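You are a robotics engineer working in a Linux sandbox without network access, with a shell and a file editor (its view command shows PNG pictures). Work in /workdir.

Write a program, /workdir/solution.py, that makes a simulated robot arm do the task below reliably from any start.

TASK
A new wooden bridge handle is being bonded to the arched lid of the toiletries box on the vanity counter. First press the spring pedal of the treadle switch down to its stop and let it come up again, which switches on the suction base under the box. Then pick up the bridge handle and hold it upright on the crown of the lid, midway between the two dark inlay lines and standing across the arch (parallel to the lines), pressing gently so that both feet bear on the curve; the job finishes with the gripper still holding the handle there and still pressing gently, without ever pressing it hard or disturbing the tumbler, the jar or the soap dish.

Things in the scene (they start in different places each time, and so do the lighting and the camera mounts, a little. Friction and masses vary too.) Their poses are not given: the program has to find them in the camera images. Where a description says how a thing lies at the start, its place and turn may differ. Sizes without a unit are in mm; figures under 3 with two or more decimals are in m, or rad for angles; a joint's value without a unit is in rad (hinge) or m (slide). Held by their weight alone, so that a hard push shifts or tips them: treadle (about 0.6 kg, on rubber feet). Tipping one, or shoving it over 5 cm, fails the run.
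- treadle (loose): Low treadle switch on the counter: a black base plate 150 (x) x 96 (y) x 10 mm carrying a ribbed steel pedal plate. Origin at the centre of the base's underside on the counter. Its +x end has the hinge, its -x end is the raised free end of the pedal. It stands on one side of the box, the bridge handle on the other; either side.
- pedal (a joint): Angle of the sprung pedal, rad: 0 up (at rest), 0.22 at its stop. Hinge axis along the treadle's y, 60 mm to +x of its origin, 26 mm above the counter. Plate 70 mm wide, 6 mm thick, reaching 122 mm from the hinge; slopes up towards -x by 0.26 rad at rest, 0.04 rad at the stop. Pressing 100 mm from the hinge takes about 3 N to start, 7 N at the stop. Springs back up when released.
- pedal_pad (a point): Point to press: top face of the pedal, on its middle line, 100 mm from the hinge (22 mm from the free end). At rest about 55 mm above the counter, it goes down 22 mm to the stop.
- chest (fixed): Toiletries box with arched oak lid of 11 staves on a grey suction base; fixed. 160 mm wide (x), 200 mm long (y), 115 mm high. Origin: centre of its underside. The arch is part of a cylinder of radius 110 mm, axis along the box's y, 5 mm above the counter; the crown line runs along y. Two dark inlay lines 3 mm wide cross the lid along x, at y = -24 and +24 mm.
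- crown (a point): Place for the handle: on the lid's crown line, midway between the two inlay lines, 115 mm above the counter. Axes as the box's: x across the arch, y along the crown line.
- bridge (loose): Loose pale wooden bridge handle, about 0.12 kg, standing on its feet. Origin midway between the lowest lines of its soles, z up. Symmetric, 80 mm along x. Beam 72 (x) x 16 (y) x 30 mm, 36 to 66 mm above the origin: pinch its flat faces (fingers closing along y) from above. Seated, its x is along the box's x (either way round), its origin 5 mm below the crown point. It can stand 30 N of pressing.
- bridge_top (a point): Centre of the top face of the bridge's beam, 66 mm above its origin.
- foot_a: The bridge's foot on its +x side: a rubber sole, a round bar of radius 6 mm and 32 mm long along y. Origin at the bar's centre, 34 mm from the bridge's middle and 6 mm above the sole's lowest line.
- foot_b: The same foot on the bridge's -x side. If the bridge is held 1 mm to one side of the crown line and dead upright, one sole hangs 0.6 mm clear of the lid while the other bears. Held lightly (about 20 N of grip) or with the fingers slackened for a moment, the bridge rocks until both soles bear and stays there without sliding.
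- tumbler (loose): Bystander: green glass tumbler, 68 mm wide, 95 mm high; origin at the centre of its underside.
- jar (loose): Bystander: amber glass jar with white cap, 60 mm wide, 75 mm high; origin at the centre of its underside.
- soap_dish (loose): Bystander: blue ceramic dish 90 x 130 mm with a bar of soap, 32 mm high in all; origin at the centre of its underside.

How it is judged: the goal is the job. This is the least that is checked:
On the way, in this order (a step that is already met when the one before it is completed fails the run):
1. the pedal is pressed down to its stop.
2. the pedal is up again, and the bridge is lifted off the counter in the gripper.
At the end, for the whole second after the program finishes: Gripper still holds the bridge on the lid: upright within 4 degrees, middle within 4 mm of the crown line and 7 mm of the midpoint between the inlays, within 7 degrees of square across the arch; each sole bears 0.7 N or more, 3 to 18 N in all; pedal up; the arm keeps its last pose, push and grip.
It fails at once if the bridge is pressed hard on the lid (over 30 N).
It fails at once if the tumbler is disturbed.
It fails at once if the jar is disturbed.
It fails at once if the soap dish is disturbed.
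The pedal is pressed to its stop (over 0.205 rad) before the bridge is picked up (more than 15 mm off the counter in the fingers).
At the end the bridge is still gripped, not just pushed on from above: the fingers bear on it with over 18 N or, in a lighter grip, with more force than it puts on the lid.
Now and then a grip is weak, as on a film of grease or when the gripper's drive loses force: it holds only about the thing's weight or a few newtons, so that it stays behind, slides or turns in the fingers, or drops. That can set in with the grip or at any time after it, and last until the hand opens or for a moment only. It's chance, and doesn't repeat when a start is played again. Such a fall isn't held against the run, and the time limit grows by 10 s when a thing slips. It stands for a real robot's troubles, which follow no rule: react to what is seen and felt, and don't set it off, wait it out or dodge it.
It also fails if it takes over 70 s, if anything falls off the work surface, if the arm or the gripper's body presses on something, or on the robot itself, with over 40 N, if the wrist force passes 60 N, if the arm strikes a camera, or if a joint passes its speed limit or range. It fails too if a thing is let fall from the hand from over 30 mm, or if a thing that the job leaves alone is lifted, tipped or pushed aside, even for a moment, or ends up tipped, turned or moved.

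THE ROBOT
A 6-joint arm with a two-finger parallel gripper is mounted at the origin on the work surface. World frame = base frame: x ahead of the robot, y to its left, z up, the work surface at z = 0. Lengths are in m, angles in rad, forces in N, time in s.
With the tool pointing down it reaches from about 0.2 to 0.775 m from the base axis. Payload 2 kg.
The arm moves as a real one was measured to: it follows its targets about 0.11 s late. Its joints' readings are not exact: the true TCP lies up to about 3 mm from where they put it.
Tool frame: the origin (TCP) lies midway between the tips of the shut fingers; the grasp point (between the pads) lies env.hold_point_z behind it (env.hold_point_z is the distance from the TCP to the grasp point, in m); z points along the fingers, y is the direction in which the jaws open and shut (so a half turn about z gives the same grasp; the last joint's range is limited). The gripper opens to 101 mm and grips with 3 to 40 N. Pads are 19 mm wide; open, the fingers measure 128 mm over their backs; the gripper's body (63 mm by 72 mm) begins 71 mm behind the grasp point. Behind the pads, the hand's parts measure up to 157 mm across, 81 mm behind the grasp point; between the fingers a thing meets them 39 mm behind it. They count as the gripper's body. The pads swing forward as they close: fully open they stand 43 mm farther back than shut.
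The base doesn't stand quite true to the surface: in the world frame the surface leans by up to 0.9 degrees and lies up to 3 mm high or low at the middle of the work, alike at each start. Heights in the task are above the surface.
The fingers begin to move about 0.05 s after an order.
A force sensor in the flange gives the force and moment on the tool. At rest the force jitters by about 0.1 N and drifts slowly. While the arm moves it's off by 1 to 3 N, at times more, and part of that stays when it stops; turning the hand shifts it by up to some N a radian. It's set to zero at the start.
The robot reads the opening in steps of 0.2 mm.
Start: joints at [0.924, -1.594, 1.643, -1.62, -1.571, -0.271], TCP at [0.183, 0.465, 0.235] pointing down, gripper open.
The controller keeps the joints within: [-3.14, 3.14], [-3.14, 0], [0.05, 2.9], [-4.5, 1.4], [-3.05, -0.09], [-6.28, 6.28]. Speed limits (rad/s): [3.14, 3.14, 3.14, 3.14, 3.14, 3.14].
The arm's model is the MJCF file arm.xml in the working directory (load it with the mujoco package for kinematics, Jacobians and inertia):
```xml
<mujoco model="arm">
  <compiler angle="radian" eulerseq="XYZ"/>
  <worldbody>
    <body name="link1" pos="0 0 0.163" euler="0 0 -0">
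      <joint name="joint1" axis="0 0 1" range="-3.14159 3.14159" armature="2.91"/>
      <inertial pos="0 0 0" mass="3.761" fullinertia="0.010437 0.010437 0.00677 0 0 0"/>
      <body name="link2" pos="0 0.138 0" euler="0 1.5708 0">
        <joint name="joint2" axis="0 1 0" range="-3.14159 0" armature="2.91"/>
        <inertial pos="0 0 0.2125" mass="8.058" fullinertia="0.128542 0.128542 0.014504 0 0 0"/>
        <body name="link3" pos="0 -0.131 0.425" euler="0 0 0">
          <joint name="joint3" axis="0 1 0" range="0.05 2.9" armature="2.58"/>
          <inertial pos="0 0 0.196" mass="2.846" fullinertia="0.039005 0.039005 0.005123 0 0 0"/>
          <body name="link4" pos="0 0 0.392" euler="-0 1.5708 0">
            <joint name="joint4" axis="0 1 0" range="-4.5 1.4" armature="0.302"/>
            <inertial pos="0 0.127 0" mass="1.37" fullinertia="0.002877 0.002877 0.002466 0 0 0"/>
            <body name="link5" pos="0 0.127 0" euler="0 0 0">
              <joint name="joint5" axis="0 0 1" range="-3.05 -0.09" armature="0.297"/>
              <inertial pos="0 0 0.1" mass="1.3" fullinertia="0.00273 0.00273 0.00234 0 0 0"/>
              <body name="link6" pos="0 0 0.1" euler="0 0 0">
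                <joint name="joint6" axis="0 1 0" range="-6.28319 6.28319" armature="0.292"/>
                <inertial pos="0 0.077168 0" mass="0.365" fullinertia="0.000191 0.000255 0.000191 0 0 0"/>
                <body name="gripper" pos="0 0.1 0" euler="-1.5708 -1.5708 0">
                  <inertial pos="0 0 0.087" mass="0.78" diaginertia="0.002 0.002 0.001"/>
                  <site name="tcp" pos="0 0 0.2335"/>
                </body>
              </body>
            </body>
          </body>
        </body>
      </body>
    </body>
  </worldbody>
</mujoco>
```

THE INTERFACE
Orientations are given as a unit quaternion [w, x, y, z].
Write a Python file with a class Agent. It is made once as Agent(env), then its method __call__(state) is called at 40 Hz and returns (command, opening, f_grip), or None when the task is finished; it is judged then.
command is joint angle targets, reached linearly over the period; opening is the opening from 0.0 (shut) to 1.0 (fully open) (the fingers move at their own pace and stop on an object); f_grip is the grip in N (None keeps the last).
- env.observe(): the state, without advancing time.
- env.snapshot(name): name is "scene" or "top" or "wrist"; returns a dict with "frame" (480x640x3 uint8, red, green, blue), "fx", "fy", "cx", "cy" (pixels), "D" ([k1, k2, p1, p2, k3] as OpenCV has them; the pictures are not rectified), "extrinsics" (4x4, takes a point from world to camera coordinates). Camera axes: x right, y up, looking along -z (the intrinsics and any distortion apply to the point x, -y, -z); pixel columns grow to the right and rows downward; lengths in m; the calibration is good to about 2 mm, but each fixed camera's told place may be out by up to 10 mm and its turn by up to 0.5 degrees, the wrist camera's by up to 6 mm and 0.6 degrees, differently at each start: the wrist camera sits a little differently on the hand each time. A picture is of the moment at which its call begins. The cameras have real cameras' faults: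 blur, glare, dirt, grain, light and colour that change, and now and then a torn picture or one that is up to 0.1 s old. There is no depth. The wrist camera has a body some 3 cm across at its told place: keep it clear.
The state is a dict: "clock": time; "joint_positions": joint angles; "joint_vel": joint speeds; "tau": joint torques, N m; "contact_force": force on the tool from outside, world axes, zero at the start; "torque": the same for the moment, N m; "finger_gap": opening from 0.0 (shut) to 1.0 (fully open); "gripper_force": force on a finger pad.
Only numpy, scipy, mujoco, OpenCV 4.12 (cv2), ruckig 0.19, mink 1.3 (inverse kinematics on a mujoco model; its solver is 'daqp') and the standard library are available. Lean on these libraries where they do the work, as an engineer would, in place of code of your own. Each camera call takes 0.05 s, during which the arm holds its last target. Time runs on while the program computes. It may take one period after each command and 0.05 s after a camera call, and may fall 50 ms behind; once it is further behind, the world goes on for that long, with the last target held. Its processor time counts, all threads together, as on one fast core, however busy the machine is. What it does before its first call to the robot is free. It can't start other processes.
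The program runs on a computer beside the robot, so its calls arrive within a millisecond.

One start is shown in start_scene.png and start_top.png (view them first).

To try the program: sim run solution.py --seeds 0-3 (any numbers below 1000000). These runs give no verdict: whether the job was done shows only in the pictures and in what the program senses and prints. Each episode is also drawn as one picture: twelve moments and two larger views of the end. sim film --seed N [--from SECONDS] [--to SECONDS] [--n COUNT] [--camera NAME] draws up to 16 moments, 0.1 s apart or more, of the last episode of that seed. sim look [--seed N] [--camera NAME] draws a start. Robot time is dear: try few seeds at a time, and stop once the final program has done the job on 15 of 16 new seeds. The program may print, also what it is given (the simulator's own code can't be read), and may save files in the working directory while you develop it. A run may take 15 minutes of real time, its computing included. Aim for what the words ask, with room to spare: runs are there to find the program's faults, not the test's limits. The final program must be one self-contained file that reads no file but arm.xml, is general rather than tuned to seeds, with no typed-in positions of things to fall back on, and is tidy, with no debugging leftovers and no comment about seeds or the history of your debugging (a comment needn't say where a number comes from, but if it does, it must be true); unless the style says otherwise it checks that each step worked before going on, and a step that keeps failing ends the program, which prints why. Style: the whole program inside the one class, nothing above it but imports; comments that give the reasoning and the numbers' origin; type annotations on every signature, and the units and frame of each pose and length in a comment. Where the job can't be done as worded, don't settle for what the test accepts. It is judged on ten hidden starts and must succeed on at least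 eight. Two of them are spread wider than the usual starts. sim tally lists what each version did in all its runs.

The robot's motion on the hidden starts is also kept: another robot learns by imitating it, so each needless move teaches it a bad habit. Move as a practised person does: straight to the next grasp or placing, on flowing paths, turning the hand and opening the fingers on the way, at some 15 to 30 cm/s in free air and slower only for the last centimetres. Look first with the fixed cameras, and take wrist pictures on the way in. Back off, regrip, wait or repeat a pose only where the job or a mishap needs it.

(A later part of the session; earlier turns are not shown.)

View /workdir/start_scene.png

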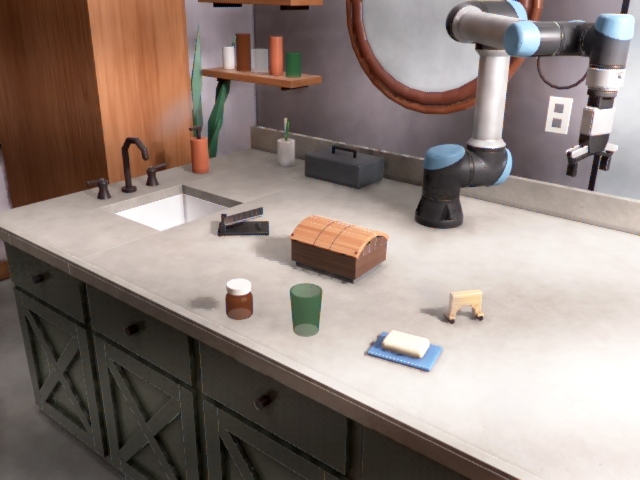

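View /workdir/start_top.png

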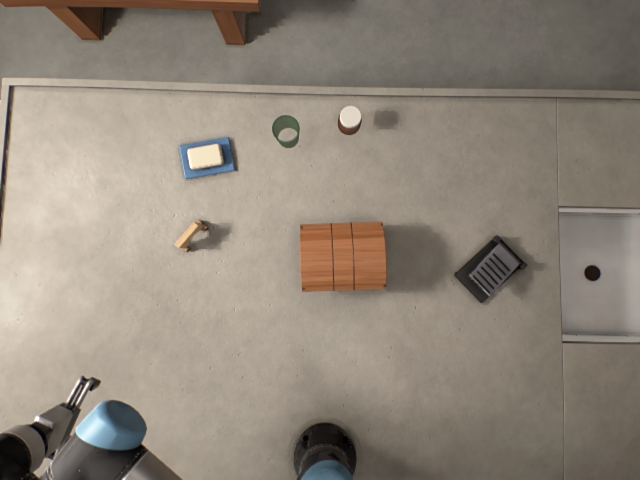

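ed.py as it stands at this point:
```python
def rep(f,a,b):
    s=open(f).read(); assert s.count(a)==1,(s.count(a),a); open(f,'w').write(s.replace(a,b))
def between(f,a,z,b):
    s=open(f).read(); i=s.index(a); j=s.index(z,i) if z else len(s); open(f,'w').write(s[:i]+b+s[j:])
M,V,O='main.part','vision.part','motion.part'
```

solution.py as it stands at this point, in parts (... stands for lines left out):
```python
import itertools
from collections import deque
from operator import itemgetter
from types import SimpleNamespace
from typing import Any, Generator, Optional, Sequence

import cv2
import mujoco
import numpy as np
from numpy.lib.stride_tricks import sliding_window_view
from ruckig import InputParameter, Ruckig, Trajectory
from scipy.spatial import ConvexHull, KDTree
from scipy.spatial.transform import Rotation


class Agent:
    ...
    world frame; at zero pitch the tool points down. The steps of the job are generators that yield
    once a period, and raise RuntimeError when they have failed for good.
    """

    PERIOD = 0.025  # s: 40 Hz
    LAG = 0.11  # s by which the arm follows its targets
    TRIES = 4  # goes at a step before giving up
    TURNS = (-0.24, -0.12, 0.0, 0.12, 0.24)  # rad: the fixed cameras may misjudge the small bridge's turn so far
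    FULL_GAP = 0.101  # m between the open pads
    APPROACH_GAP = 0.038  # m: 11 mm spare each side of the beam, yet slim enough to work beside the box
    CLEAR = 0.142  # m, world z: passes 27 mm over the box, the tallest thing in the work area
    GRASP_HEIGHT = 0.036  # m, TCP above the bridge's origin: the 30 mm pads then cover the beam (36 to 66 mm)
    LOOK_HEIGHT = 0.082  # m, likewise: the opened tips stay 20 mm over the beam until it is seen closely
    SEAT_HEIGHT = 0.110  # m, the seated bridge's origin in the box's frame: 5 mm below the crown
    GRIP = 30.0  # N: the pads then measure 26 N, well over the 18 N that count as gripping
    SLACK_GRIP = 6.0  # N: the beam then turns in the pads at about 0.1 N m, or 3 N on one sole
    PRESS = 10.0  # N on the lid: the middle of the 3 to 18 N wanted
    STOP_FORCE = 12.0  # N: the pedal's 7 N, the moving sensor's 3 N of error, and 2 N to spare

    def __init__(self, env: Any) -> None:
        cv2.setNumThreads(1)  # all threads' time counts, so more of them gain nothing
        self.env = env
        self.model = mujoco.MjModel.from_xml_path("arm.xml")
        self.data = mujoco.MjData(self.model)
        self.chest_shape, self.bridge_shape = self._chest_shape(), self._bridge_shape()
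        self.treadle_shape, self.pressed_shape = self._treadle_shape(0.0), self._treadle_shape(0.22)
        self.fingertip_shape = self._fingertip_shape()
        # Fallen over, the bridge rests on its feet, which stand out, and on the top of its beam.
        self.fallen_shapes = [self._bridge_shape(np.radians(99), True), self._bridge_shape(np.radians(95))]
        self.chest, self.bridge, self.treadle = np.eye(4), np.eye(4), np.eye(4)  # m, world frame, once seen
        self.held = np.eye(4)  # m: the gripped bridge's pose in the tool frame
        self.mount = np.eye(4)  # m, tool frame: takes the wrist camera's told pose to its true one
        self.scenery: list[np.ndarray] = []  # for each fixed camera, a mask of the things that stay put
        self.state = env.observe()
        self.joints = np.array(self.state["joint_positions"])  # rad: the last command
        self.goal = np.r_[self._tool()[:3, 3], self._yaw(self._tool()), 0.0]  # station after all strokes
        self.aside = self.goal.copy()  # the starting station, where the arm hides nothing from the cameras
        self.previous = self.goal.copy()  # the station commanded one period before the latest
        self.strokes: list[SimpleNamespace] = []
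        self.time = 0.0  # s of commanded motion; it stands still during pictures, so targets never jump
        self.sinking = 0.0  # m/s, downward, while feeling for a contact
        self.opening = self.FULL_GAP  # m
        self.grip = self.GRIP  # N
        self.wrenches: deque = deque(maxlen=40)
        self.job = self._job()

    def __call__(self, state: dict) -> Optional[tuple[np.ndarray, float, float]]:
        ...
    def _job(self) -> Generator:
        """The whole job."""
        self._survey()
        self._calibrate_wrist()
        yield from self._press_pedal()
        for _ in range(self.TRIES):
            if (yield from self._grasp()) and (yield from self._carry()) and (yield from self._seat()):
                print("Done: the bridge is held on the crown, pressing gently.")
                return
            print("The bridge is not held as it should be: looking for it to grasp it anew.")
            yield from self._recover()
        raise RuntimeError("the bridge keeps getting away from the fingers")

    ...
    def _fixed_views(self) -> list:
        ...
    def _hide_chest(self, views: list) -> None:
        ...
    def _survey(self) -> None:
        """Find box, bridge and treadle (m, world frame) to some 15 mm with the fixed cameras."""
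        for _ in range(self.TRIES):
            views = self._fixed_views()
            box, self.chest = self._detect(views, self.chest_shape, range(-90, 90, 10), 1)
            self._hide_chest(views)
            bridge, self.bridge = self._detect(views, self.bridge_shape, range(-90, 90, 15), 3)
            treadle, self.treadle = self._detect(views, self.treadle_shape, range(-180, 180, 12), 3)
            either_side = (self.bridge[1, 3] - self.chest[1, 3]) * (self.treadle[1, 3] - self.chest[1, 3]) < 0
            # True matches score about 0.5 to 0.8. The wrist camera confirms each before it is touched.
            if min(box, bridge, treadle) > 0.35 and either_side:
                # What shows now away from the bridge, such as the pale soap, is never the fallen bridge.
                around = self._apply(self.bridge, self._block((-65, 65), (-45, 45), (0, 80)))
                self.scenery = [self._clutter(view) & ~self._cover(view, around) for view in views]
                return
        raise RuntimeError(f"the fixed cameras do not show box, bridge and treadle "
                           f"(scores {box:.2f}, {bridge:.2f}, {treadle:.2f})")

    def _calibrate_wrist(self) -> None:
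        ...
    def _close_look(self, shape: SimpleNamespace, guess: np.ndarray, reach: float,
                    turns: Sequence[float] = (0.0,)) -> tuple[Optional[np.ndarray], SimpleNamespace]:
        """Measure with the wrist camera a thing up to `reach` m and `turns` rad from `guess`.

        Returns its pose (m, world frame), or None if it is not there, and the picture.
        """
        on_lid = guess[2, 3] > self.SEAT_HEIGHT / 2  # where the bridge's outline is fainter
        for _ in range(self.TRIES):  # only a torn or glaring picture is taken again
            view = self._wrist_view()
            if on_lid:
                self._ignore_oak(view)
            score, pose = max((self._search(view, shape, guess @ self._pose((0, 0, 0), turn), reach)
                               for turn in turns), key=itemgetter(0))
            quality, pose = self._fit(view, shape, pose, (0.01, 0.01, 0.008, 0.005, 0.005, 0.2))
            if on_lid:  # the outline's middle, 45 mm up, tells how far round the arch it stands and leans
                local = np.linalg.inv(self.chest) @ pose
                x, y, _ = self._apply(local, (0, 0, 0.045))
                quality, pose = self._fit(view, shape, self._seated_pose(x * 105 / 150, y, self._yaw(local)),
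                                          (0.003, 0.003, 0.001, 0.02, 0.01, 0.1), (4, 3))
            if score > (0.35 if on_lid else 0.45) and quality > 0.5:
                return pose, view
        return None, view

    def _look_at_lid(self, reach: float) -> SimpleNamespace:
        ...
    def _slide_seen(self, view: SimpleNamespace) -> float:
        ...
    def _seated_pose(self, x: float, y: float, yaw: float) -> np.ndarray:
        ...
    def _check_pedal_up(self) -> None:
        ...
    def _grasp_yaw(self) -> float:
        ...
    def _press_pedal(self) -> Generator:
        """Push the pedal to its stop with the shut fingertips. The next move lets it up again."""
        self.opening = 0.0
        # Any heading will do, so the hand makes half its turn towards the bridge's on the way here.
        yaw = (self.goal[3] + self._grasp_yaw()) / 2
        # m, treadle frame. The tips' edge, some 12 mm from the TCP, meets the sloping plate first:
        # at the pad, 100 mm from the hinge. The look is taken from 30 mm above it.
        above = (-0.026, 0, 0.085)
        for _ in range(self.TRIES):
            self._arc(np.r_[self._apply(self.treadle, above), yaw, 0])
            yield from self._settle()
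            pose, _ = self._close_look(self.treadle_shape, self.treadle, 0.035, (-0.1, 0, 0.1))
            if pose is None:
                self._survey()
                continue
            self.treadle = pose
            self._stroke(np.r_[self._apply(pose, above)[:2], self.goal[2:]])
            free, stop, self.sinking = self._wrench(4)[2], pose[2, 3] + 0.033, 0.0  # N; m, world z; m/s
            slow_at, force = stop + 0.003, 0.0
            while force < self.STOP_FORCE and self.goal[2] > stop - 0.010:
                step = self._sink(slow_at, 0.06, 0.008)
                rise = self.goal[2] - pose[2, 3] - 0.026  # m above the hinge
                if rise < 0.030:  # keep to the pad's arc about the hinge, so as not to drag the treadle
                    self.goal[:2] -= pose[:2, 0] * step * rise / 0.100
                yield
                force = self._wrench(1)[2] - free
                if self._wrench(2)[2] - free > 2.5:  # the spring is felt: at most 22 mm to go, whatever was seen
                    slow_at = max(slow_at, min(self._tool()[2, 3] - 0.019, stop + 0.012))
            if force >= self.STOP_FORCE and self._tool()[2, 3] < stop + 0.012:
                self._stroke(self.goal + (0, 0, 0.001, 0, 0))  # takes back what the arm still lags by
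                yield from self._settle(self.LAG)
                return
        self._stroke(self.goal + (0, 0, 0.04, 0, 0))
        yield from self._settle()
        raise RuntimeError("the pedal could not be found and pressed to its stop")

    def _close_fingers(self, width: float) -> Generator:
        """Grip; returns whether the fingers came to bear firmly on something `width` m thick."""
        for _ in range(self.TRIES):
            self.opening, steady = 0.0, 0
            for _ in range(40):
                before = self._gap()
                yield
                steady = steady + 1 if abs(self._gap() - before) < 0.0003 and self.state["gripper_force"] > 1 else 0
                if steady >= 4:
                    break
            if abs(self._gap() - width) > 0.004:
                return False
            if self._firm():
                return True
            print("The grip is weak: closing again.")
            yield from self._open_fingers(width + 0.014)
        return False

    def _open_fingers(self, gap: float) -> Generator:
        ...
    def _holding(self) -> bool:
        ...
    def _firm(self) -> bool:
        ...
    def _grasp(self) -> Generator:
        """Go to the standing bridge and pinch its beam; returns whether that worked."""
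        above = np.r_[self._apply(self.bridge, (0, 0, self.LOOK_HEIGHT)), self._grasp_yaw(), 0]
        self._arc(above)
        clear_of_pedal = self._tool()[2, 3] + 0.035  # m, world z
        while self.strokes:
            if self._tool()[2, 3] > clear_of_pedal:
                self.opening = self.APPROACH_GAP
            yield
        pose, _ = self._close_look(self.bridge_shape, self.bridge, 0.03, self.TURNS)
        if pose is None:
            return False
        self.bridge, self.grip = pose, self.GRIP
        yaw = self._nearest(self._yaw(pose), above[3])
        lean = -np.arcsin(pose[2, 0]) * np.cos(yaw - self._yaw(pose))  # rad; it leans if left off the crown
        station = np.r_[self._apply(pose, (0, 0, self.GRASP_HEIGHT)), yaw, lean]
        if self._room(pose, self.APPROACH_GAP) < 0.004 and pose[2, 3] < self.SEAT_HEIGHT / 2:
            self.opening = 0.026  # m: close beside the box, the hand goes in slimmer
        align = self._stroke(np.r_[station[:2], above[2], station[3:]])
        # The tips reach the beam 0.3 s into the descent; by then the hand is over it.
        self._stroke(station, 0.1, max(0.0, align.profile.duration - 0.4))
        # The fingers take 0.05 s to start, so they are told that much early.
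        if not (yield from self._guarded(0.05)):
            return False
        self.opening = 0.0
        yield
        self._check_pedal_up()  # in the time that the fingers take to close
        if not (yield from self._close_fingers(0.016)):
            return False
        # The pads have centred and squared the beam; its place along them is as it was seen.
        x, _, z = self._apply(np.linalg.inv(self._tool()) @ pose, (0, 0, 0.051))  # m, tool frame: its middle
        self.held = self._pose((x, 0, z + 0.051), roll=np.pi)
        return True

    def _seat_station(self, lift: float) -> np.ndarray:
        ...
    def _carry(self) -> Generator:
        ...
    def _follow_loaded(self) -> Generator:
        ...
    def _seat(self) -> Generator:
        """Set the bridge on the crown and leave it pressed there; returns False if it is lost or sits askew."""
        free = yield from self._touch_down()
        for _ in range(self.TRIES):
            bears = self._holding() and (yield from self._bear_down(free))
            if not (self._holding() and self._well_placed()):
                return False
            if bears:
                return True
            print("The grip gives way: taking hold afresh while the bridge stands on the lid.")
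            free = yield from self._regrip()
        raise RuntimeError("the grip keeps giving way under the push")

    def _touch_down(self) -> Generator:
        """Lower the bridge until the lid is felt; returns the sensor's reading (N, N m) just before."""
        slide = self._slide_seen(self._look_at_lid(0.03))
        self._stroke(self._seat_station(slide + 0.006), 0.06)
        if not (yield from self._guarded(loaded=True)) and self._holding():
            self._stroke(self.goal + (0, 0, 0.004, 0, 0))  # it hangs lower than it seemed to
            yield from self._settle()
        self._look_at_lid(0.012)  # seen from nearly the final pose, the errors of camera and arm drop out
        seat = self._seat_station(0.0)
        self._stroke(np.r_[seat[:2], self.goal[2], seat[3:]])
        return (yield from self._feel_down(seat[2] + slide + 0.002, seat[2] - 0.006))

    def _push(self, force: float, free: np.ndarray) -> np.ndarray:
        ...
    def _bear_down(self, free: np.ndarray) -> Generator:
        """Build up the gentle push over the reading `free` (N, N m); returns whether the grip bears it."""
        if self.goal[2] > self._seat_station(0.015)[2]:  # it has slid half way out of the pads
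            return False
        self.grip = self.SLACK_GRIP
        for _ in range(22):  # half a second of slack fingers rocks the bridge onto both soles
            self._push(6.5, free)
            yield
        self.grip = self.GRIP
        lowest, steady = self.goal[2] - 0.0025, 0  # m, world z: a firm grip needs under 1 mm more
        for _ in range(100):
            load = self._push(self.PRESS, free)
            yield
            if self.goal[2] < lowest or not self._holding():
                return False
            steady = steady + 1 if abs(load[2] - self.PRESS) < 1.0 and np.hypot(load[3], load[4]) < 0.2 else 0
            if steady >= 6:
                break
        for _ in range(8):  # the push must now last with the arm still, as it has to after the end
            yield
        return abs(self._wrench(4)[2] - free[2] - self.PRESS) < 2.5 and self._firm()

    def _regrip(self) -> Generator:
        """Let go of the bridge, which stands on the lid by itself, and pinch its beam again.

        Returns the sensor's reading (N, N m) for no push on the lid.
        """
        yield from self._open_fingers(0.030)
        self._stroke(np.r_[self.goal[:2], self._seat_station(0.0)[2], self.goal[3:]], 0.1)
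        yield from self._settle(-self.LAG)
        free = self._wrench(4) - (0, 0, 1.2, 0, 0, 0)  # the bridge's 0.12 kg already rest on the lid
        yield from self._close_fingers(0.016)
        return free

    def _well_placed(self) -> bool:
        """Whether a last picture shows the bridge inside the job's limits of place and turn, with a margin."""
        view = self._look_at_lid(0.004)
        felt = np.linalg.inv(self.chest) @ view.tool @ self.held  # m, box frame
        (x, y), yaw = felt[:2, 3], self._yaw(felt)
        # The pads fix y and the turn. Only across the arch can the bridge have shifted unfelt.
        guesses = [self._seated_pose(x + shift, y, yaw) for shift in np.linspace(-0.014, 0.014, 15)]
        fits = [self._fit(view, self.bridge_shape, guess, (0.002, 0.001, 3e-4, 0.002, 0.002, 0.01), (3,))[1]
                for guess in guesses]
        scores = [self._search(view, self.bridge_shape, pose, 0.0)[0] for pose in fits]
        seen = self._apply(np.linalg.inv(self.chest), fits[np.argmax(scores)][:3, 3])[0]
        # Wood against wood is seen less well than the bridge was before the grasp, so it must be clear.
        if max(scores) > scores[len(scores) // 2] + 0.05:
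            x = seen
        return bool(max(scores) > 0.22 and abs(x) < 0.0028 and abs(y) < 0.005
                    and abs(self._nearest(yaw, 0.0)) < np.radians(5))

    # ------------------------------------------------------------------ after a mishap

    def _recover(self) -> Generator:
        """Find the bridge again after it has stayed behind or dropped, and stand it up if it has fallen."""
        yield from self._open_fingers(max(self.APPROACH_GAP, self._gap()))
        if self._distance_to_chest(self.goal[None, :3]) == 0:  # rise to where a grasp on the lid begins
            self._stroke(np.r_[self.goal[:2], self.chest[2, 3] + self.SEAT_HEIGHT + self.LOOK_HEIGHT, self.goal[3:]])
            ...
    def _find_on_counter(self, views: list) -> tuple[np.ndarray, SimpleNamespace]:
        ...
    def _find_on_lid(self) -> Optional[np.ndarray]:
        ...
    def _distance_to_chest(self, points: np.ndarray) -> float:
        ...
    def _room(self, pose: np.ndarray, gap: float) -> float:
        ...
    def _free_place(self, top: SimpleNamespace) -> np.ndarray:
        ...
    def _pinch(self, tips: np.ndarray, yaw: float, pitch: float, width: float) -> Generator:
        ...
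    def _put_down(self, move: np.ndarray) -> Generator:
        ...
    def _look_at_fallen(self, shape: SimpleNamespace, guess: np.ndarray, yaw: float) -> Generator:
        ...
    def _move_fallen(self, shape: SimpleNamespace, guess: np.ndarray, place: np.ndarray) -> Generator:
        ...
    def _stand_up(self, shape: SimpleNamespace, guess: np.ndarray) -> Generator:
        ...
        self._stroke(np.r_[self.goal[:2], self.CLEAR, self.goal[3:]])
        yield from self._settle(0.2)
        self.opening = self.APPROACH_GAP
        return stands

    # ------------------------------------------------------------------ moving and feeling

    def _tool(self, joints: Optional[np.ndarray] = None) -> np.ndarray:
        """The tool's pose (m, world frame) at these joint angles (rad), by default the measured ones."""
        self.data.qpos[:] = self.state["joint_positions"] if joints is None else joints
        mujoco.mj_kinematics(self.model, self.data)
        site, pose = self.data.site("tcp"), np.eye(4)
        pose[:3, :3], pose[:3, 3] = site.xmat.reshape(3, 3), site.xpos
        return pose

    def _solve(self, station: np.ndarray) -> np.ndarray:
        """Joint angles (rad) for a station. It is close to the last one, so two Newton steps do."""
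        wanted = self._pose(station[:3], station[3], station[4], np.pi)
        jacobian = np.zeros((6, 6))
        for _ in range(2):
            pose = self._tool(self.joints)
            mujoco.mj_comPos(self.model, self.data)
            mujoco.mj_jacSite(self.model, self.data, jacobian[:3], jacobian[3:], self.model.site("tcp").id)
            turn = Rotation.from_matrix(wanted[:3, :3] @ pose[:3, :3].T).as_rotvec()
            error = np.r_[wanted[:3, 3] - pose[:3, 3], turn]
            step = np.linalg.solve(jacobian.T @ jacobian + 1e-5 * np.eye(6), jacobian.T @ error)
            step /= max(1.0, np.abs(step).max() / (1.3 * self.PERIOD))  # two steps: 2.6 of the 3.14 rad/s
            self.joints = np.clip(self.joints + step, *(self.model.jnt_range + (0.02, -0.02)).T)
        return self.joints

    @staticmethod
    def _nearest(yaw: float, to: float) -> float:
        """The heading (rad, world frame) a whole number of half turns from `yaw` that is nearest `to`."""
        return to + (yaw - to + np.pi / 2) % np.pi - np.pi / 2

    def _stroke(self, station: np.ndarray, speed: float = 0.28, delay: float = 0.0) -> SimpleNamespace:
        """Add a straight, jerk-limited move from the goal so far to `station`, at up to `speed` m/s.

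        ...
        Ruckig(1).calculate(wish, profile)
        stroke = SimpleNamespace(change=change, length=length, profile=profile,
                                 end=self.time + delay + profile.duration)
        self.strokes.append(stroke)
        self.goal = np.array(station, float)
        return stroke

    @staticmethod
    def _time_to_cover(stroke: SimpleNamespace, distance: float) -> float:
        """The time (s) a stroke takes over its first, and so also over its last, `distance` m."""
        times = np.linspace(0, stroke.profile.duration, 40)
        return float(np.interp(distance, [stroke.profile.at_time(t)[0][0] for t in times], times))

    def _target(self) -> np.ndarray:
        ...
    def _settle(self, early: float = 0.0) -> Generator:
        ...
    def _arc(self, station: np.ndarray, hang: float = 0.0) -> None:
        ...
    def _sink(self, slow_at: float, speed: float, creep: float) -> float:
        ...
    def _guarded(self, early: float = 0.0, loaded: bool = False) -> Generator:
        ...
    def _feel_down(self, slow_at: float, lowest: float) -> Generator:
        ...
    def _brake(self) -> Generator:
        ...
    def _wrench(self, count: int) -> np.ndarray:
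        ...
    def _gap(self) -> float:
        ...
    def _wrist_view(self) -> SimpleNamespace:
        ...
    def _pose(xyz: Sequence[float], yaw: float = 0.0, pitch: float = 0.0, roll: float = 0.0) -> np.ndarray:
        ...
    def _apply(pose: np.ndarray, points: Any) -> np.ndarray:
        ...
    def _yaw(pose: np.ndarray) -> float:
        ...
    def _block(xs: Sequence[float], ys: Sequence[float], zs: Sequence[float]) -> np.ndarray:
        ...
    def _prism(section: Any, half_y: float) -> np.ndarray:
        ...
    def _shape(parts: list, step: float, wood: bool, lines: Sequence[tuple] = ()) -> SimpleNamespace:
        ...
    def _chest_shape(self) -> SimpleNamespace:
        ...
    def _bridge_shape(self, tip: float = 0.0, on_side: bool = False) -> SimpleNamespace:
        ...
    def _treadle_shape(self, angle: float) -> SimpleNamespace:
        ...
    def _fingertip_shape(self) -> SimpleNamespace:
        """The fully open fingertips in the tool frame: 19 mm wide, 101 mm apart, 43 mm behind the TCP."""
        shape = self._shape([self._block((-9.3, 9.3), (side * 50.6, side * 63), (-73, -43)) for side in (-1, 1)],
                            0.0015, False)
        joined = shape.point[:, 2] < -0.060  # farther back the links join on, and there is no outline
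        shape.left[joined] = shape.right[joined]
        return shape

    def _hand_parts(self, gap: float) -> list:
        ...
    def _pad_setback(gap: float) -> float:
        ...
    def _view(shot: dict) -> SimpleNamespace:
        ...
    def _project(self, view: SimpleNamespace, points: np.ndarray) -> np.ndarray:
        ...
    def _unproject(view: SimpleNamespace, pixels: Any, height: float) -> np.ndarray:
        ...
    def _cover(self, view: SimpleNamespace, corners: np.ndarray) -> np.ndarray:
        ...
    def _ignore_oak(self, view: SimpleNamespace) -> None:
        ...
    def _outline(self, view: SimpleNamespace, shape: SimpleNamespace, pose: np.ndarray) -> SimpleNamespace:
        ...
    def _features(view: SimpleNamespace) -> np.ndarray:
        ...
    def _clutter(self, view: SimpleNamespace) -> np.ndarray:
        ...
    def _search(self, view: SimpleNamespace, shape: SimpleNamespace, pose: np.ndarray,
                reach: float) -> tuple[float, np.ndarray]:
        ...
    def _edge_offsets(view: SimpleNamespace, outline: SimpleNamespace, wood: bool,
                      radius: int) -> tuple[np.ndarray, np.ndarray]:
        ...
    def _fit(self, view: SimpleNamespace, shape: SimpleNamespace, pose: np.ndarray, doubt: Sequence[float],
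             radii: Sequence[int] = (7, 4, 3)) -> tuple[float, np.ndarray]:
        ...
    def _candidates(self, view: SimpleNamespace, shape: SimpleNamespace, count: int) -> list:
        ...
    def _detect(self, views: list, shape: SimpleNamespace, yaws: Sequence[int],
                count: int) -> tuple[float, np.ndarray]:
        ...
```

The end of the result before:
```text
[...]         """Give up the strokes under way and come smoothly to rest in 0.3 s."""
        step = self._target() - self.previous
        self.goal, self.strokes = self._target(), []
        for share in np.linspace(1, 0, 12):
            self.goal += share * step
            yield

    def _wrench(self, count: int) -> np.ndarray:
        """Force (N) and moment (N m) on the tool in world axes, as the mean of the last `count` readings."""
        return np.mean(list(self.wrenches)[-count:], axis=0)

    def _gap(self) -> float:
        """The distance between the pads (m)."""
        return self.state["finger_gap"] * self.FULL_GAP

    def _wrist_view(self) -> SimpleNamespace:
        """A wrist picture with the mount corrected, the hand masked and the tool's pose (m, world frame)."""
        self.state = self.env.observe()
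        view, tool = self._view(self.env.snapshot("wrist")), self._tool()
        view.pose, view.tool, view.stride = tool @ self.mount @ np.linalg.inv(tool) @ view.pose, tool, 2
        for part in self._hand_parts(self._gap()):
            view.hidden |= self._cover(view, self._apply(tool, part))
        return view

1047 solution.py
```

```bash
cd /workdir; python - <<'E'
from ed import *
rep('head.part',"import mujoco\n","import mink\nimport mujoco\n")
rep(M,'''        self.data = mujoco.MjData(self.model)
''','''        self.data = mujoco.MjData(self.model)  # the arm as measured
        self.commanded = mink.Configuration(self.model)
        self.tcp_task = mink.FrameTask("tcp", "site", position_cost=1.0, orientation_cost=0.3)
        self.limits = [mink.ConfigurationLimit(self.model, min_distance_from_limits=0.02),
                       mink.VelocityLimit(self.model, {f"joint{k}": 2.5 for k in range(1, 7)})]  # of 3.14 rad/s
''')
rep(M,'''        self.joints = np.array(self.state["joint_positions"])  # rad: the last command
''','''        self.commanded.update(np.array(self.state["joint_positions"]))
''')
between(O,"    def _tool(","        mujoco.mj_kinematics",'''    def _tool(self) -> np.ndarray:
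        """The tool's pose (m, world frame) by the joints' readings."""
        self.data.qpos[:] = self.state["joint_positions"]
''')
between(O,'        """Joint angles (rad) for a station',"    @staticmethod\n    def _nearest",'''        """Joint angles (rad) for a station. It is close to the last one, so two steps of the solver do."""
        self.tcp_task.set_target(mink.SE3.from_matrix(self._pose(station[:3], station[3], station[4], np.pi)))
        for _ in range(2):
            speeds = mink.solve_ik(self.commanded, [self.tcp_task], self.PERIOD / 2, "daqp",
                                   damping=1e-6, limits=self.limits)
            self.commanded.integrate_inplace(speeds, self.PERIOD / 2)
        return self.commanded.q

''')
between(M,"            bears = self._holding()","            print(\"The grip gives way",'''            bears = self._holding() and (yield from self._bear_down(free))
            if not self._holding():
                return False
            x, y, turn = self._placement()
            if abs(x) > 0.0028 or abs(y) > 0.005 or abs(turn) > np.radians(5):  # 70 % of the job's limits
                return False
            for _ in range(5):  # the push must last with the arm still, as it has to after the end
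                yield
            push = self._wrench(2)[2] - free[2]
            if bears and abs(push - self.PRESS) < 2.5 and self._firm():
                print(f"Done: pressing with {push:.1f} N, gripping with {self.state['gripper_force']:.0f} N, "
                      f"{1000 * x:+.1f} mm from the crown line and {1000 * y:+.1f} mm from midway.")
                return True
''')
rep(M,'''                print("Done: the bridge is held on the crown, pressing gently.")\n''',"")
between(M,"        for _ in range(8):  # the push must now","    def _regrip","        return True\n\n")
between(M,"    def _well_placed","        view = self._look_at_lid(0.004)",'''    def _placement(self) -> tuple[float, float, float]:
        """The seated bridge's x and y (m) and turn (rad) in the box's frame, from a wrist picture."""
''')
between(M,"        return bool(max(scores) > 0.22","    # ------------------------------------------------------------------ after","        return x, y, self._nearest(yaw, 0.0)\n\n")
rep(M,"slide + 0.006), 0.06","slide + 0.007), 0.06")
rep(M,"the starting station, where the arm hides nothing from the cameras","the starting station: there the arm is out of the cameras' way")
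rep(M,"# True matches score about 0.5 to 0.8.","# True matches score about 0.45 to 0.8.")
rep(M,"# rad: the fixed cameras may misjudge the small bridge's turn so far","# rad: turns tried about the small bridge's rough heading")
rep(M,"# only a torn or glaring picture is taken again","# the picture may be torn or glaring, so a miss is looked at again")
rep(M,"the pads then measure 26 N","the pads then measure about 26 N")
rep(M,'''            free, stop, self.sinking = self._wrench(4)[2], pose[2, 3] + 0.033, 0.0  # N; m, world z; m/s
            slow_at, force = stop + 0.003, 0.0
''','''            stop = pose[2, 3] + 0.033  # m, world z: the pad's 55 mm less its 22 mm of travel
            slow_at = stop + 0.003  # m, world z: the stop is met at 8 mm/s, so that the force stays near 20 N
            free, force, self.sinking = self._wrench(4)[2], 0.0, 0.0
''')
rep(V,'''19 mm wide, 101 mm apart, 43 mm behind the TCP."""''','''43 mm behind the TCP, their outline read off pictures."""''')
rep('off.py',"_well_placed","_placement")
E
cat head.part main.part motion.part vision.part > solution.py; awk 'length>120' solution.py; sed -n '/def _open_fingers/,/def _find_on_counter/p' solution.py; sim run solution.py --seeds 2000-2007
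```

```text
    def _open_fingers(self, gap: float) -> Generator:
        """Open to `gap` m."""
        self.opening = gap
        for _ in range(40):
            yield
            if self._gap() > gap - 0.005:
                break

    def _holding(self) -> bool:
        """Whether the 16 mm beam still keeps the pads apart."""
        return self._gap() > 0.011

    def _firm(self) -> bool:
        """Whether the pads press with over the 18 N that count as gripping."""
        return self.state["gripper_force"] > 18

    def _grasp(self) -> Generator:
        """Go to the standing bridge and pinch its beam; returns whether that worked."""
        above = np.r_[self._apply(self.bridge, (0, 0, self.LOOK_HEIGHT)), self._grasp_yaw(), 0]
        self._arc(above)
        clear_of_pedal = self._tool()[2, 3] + 0.035  # m, world z
        while self.strokes:
            if self._tool()[2, 3] > clear_of_pedal:
                self.opening = self.APPROACH_GAP
            yield
        pose, _ = self._close_look(self.bridge_shape, self.bridge, 0.03, self.TURNS)
        if pose is None:
            return False
        self.bridge, self.grip = pose, self.GRIP
        yaw = self._nearest(self._yaw(pose), above[3])
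        lean = -np.arcsin(pose[2, 0]) * np.cos(yaw - self._yaw(pose))  # rad; it leans if left off the crown
        station = np.r_[self._apply(pose, (0, 0, self.GRASP_HEIGHT)), yaw, lean]
        if self._room(pose, self.APPROACH_GAP) < 0.004 and pose[2, 3] < self.SEAT_HEIGHT / 2:
            self.opening = 0.026  # m: close beside the box, the hand goes in slimmer
        align = self._stroke(np.r_[station[:2], above[2], station[3:]])
        # The tips reach the beam 0.3 s into the descent; by then the hand is over it.
        self._stroke(station, 0.1, max(0.0, align.profile.duration - 0.4))
        # The fingers take 0.05 s to start, so they are told that much early.
        if not (yield from self._guarded(0.05)):
            return False
        self.opening = 0.0
        yield
        self._check_pedal_up()  # in the time that the fingers take to close
        if not (yield from self._close_fingers(0.016)):
            return False
        # The pads have centred and squared the beam; its place along them is as it was seen.
        x, _, z = self._apply(np.linalg.inv(self._tool()) @ pose, (0, 0, 0.051))  # m, tool frame: its middle
        self.held = self._pose((x, 0, z + 0.051), roll=np.pi)
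        return True

    def _seat_station(self, lift: float) -> np.ndarray:
        """The station that holds the bridge square across the arch, `lift` m above its seat."""
        yaw = self._nearest(self._yaw(self.chest), self.goal[3])
        hang = self._apply(self._pose((0, 0, 0), yaw, roll=np.pi), self.held[:3, 3])  # m, world axes
        return np.r_[self._apply(self.chest, (0, 0, self.SEAT_HEIGHT)) + (0, 0, lift) - hang, yaw, 0]

    def _carry(self) -> Generator:
        """Carry the bridge to above the crown; returns whether it is still in the hand."""
        # It ends 20 mm over the seat: a bridge that slides there meets the lid before it leaves the pads.
        self._arc(self._seat_station(0.020), self.held[2, 3])
        return (yield from self._follow_loaded())

    def _follow_loaded(self) -> Generator:
        """Let the strokes run while minding the grip; stops and returns False if the bridge gets away."""
        while self.strokes:
            yield
            if not self._holding():
                yield from self._brake()
                return False
            if not self._firm():
                self.grip = 40.0  # N: the grip has sagged, so ask for all there is
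        return True

    def _seat(self) -> Generator:
        """Set the bridge on the crown and leave it pressed there; returns False if it is lost or sits askew."""
        free = yield from self._touch_down()
        for _ in range(self.TRIES):
            bears = self._holding() and (yield from self._bear_down(free))
            if not self._holding():
                return False
            x, y, turn = self._placement()
            if abs(x) > 0.0028 or abs(y) > 0.005 or abs(turn) > np.radians(5):  # 70 % of the job's limits
                return False
            for _ in range(5):  # the push must last with the arm still, as it has to after the end
                yield
            push = self._wrench(2)[2] - free[2]
            if bears and abs(push - self.PRESS) < 2.5 and self._firm():
                print(f"Done: pressing with {push:.1f} N, gripping with {self.state['gripper_force']:.0f} N, "
                      f"{1000 * x:+.1f} mm from the crown line and {1000 * y:+.1f} mm from midway.")
                return True
            print("The grip gives way: taking hold afresh while the bridge stands on the lid.")
            free = yield from self._regrip()
        raise RuntimeError("the grip keeps giving way under the push")

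    def _touch_down(self) -> Generator:
        """Lower the bridge until the lid is felt; returns the sensor's reading (N, N m) just before."""
        slide = self._slide_seen(self._look_at_lid(0.03))
        self._stroke(self._seat_station(slide + 0.007), 0.06)
        if not (yield from self._guarded(loaded=True)) and self._holding():
            self._stroke(self.goal + (0, 0, 0.004, 0, 0))  # it hangs lower than it seemed to
            yield from self._settle()
        self._look_at_lid(0.012)  # seen from nearly the final pose, the errors of camera and arm drop out
        seat = self._seat_station(0.0)
        self._stroke(np.r_[seat[:2], self.goal[2], seat[3:]])
        return (yield from self._feel_down(seat[2] + slide + 0.002, seat[2] - 0.006))

    def _push(self, force: float, free: np.ndarray) -> np.ndarray:
        """One period of steering the push to `force` N over the reading `free`; returns the load (N, N m)."""
        load = self._wrench(1) - free
        # At 15 N/mm this gain settles in about 0.2 s, slowly enough for the arm's lag.
        self.goal[2] -= 0.0004 * (force - load[2]) * self.PERIOD
        # Give way sideways, since a side force would shift the load onto one sole. With its lever
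        # of 0.3 m, the moment shows such a force far better than the drifting force reading does.
        self.goal[:2] += np.clip(0.0014 * np.array([-load[4], load[3]]), -0.003, 0.003) * self.PERIOD
        return load

    def _bear_down(self, free: np.ndarray) -> Generator:
        """Build up the gentle push over the reading `free` (N, N m); returns whether the grip bears it."""
        if self.goal[2] > self._seat_station(0.015)[2]:  # it has slid half way out of the pads
            return False
        self.grip = self.SLACK_GRIP
        for _ in range(22):  # half a second of slack fingers rocks the bridge onto both soles
            self._push(6.5, free)
            yield
        self.grip = self.GRIP
        lowest, steady = self.goal[2] - 0.0025, 0  # m, world z: a firm grip needs under 1 mm more
        for _ in range(100):
            load = self._push(self.PRESS, free)
            yield
            if self.goal[2] < lowest or not self._holding():
                return False
            steady = steady + 1 if abs(load[2] - self.PRESS) < 1.0 and np.hypot(load[3], load[4]) < 0.2 else 0
            if steady >= 6:
                break
        return True

    def _regrip(self) -> Generator:
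        """Let go of the bridge, which stands on the lid by itself, and pinch its beam again.

        Returns the sensor's reading (N, N m) for no push on the lid.
        """
        yield from self._open_fingers(0.030)
        self._stroke(np.r_[self.goal[:2], self._seat_station(0.0)[2], self.goal[3:]], 0.1)
        yield from self._settle(-self.LAG)
        free = self._wrench(4) - (0, 0, 1.2, 0, 0, 0)  # the bridge's 0.12 kg already rest on the lid
        yield from self._close_fingers(0.016)
        return free

    def _placement(self) -> tuple[float, float, float]:
        """The seated bridge's x and y (m) and turn (rad) in the box's frame, from a wrist picture."""
        view = self._look_at_lid(0.004)
        felt = np.linalg.inv(self.chest) @ view.tool @ self.held  # m, box frame
        (x, y), yaw = felt[:2, 3], self._yaw(felt)
        # The pads fix y and the turn. Only across the arch can the bridge have shifted unfelt.
        guesses = [self._seated_pose(x + shift, y, yaw) for shift in np.linspace(-0.014, 0.014, 15)]
        fits = [self._fit(view, self.bridge_shape, guess, (0.002, 0.001, 3e-4, 0.002, 0.002, 0.01), (3,))[1]
                for guess in guesses]
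        scores = [self._search(view, self.bridge_shape, pose, 0.0)[0] for pose in fits]
        seen = self._apply(np.linalg.inv(self.chest), fits[np.argmax(scores)][:3, 3])[0]
        # Wood against wood is seen less well than the bridge was before the grasp, so it must be clear.
        if max(scores) > scores[len(scores) // 2] + 0.05:
            x = seen
        return x, y, self._nearest(yaw, 0.0)

    # ------------------------------------------------------------------ after a mishap

    def _recover(self) -> Generator:
        """Find the bridge again after it has stayed behind or dropped, and stand it up if it has fallen."""
        yield from self._open_fingers(max(self.APPROACH_GAP, self._gap()))
        if self._distance_to_chest(self.goal[None, :3]) == 0:  # rise to where a grasp on the lid begins
            self._stroke(np.r_[self.goal[:2], self.chest[2, 3] + self.SEAT_HEIGHT + self.LOOK_HEIGHT, self.goal[3:]])
            yield from self._settle()
        pose, _ = self._close_look(self.bridge_shape, self.bridge, 0.03, self.TURNS)
        if pose is None:
            pose = self._find_on_lid()
        if pose is not None:
            self.bridge = pose
            return
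        for _ in range(2):  # there is no time for a third round
            self._arc(self.aside, 0.06)  # high enough to pass over a bridge left on the lid
            yield from self._settle()
            views = self._fixed_views()
            place = self._free_place(views[0])
            pose, shape = self._find_on_counter(views)
            if shape is self.bridge_shape:
                self.bridge, self.opening = pose, self.APPROACH_GAP
                return
            print("The bridge has fallen over: standing it up.")
            pose = yield from self._move_fallen(shape, pose, place)
            if pose is not None and (yield from self._stand_up(shape, pose)):
                return
        raise RuntimeError("the fallen bridge could not be stood up")

    def _find_on_counter(self, views: list) -> tuple[np.ndarray, SimpleNamespace]:
seed 2000: ran (17.09 s, 0.52 s of it while the program computed)
  peaks (forces smoothed over 0.04 s; joint_speed as a share of its limit): {'wrist_N': 17.41, 'joint_speed': 0.3}
  printed:
    Done: pressing with 9.7 N, gripping with 29 N, +0.4 mm from the crown line and -0.1 mm from midway.
seed 2001: ran (14.98 s, 0.48 s of it while the program computed)
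  peaks (forces smoothed over 0.04 s; joint_speed as a share of its limit): {'wrist_N': 18.31, 'joint_speed': 0.59}
  printed:
    Done: pressing with 9.6 N, gripping with 36 N, +0.0 mm from the crown line and -0.0 mm from midway.
seed 2002: ran (15.5 s, 0.45 s of it while the program computed)
  peaks (forces smoothed over 0.04 s; joint_speed as a share of its limit): {'wrist_N': 18.14, 'joint_speed': 0.43}
  printed:
    Done: pressing with 9.7 N, gripping with 29 N, +0.1 mm from the crown line and +0.1 mm from midway.
seed 2003: ran (19.73 s, 0.53 s of it while the program computed)
  peaks (forces smoothed over 0.04 s; joint_speed as a share of its limit): {'wrist_N': 17.93, 'joint_speed': 0.46}
  printed:
    The grip gives way: taking hold afresh while the bridge stands on the lid.
    Done: pressing with 9.8 N, gripping with 29 N, -0.1 mm from the crown line and -0.1 mm from midway.
seed 2004: ran (15.72 s, 0.44 s of it while the program computed)
  peaks (forces smoothed over 0.04 s; joint_speed as a share of its limit): {'wrist_N': 20.1, 'joint_speed': 0.25}
  printed:
    Done: pressing with 9.9 N, gripping with 33 N, +0.9 mm from the crown line and -0.1 mm from midway.
seed 2005: ran (18.16 s, 0.31 s of it while the program computed)
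  peaks (forces smoothed over 0.04 s; joint_speed as a share of its limit): {'wrist_N': 17.93, 'joint_speed': 0.34}
  printed:
    Done: pressing with 9.6 N, gripping with 30 N, -0.1 mm from the crown line and -0.3 mm from midway.
seed 2006: ran (13.62 s, 0.54 s of it while the program computed)
  peaks (forces smoothed over 0.04 s; joint_speed as a share of its limit): {'wrist_N': 19.3, 'joint_speed': 0.26}
  printed:
    Stopped: the wrist camera does not show the lid.
seed 2007: ran (17.26 s, 0.36 s of it while the program computed)
  peaks (forces smoothed over 0.04 s; joint_speed as a share of its limit): {'wrist_N': 17.65, 'joint_speed': 0.33}
  printed:
    Done: pressing with 9.7 N, gripping with 29 N, +0.0 mm from the crown line and -0.2 mm from midway.
seed 2000 drawn, picture: /workdir/pics/film_107_2000.png
seed 2001 drawn, picture: /workdir/pics/film_107_2001.png
seed 2002 drawn, picture: /workdir/pics/film_107_2002.png
seed 2003 drawn, picture: /workdir/pics/film_107_2003.png
seed 2004 drawn, picture: /workdir/pics/film_107_2004.png
seed 2005 drawn, picture: /workdir/pics/film_107_2005.png
seed 2006 drawn, picture: /workdir/pics/film_107_2006.png
seed 2007 drawn, picture: /workdir/pics/film_107_2007.png
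8 run
```

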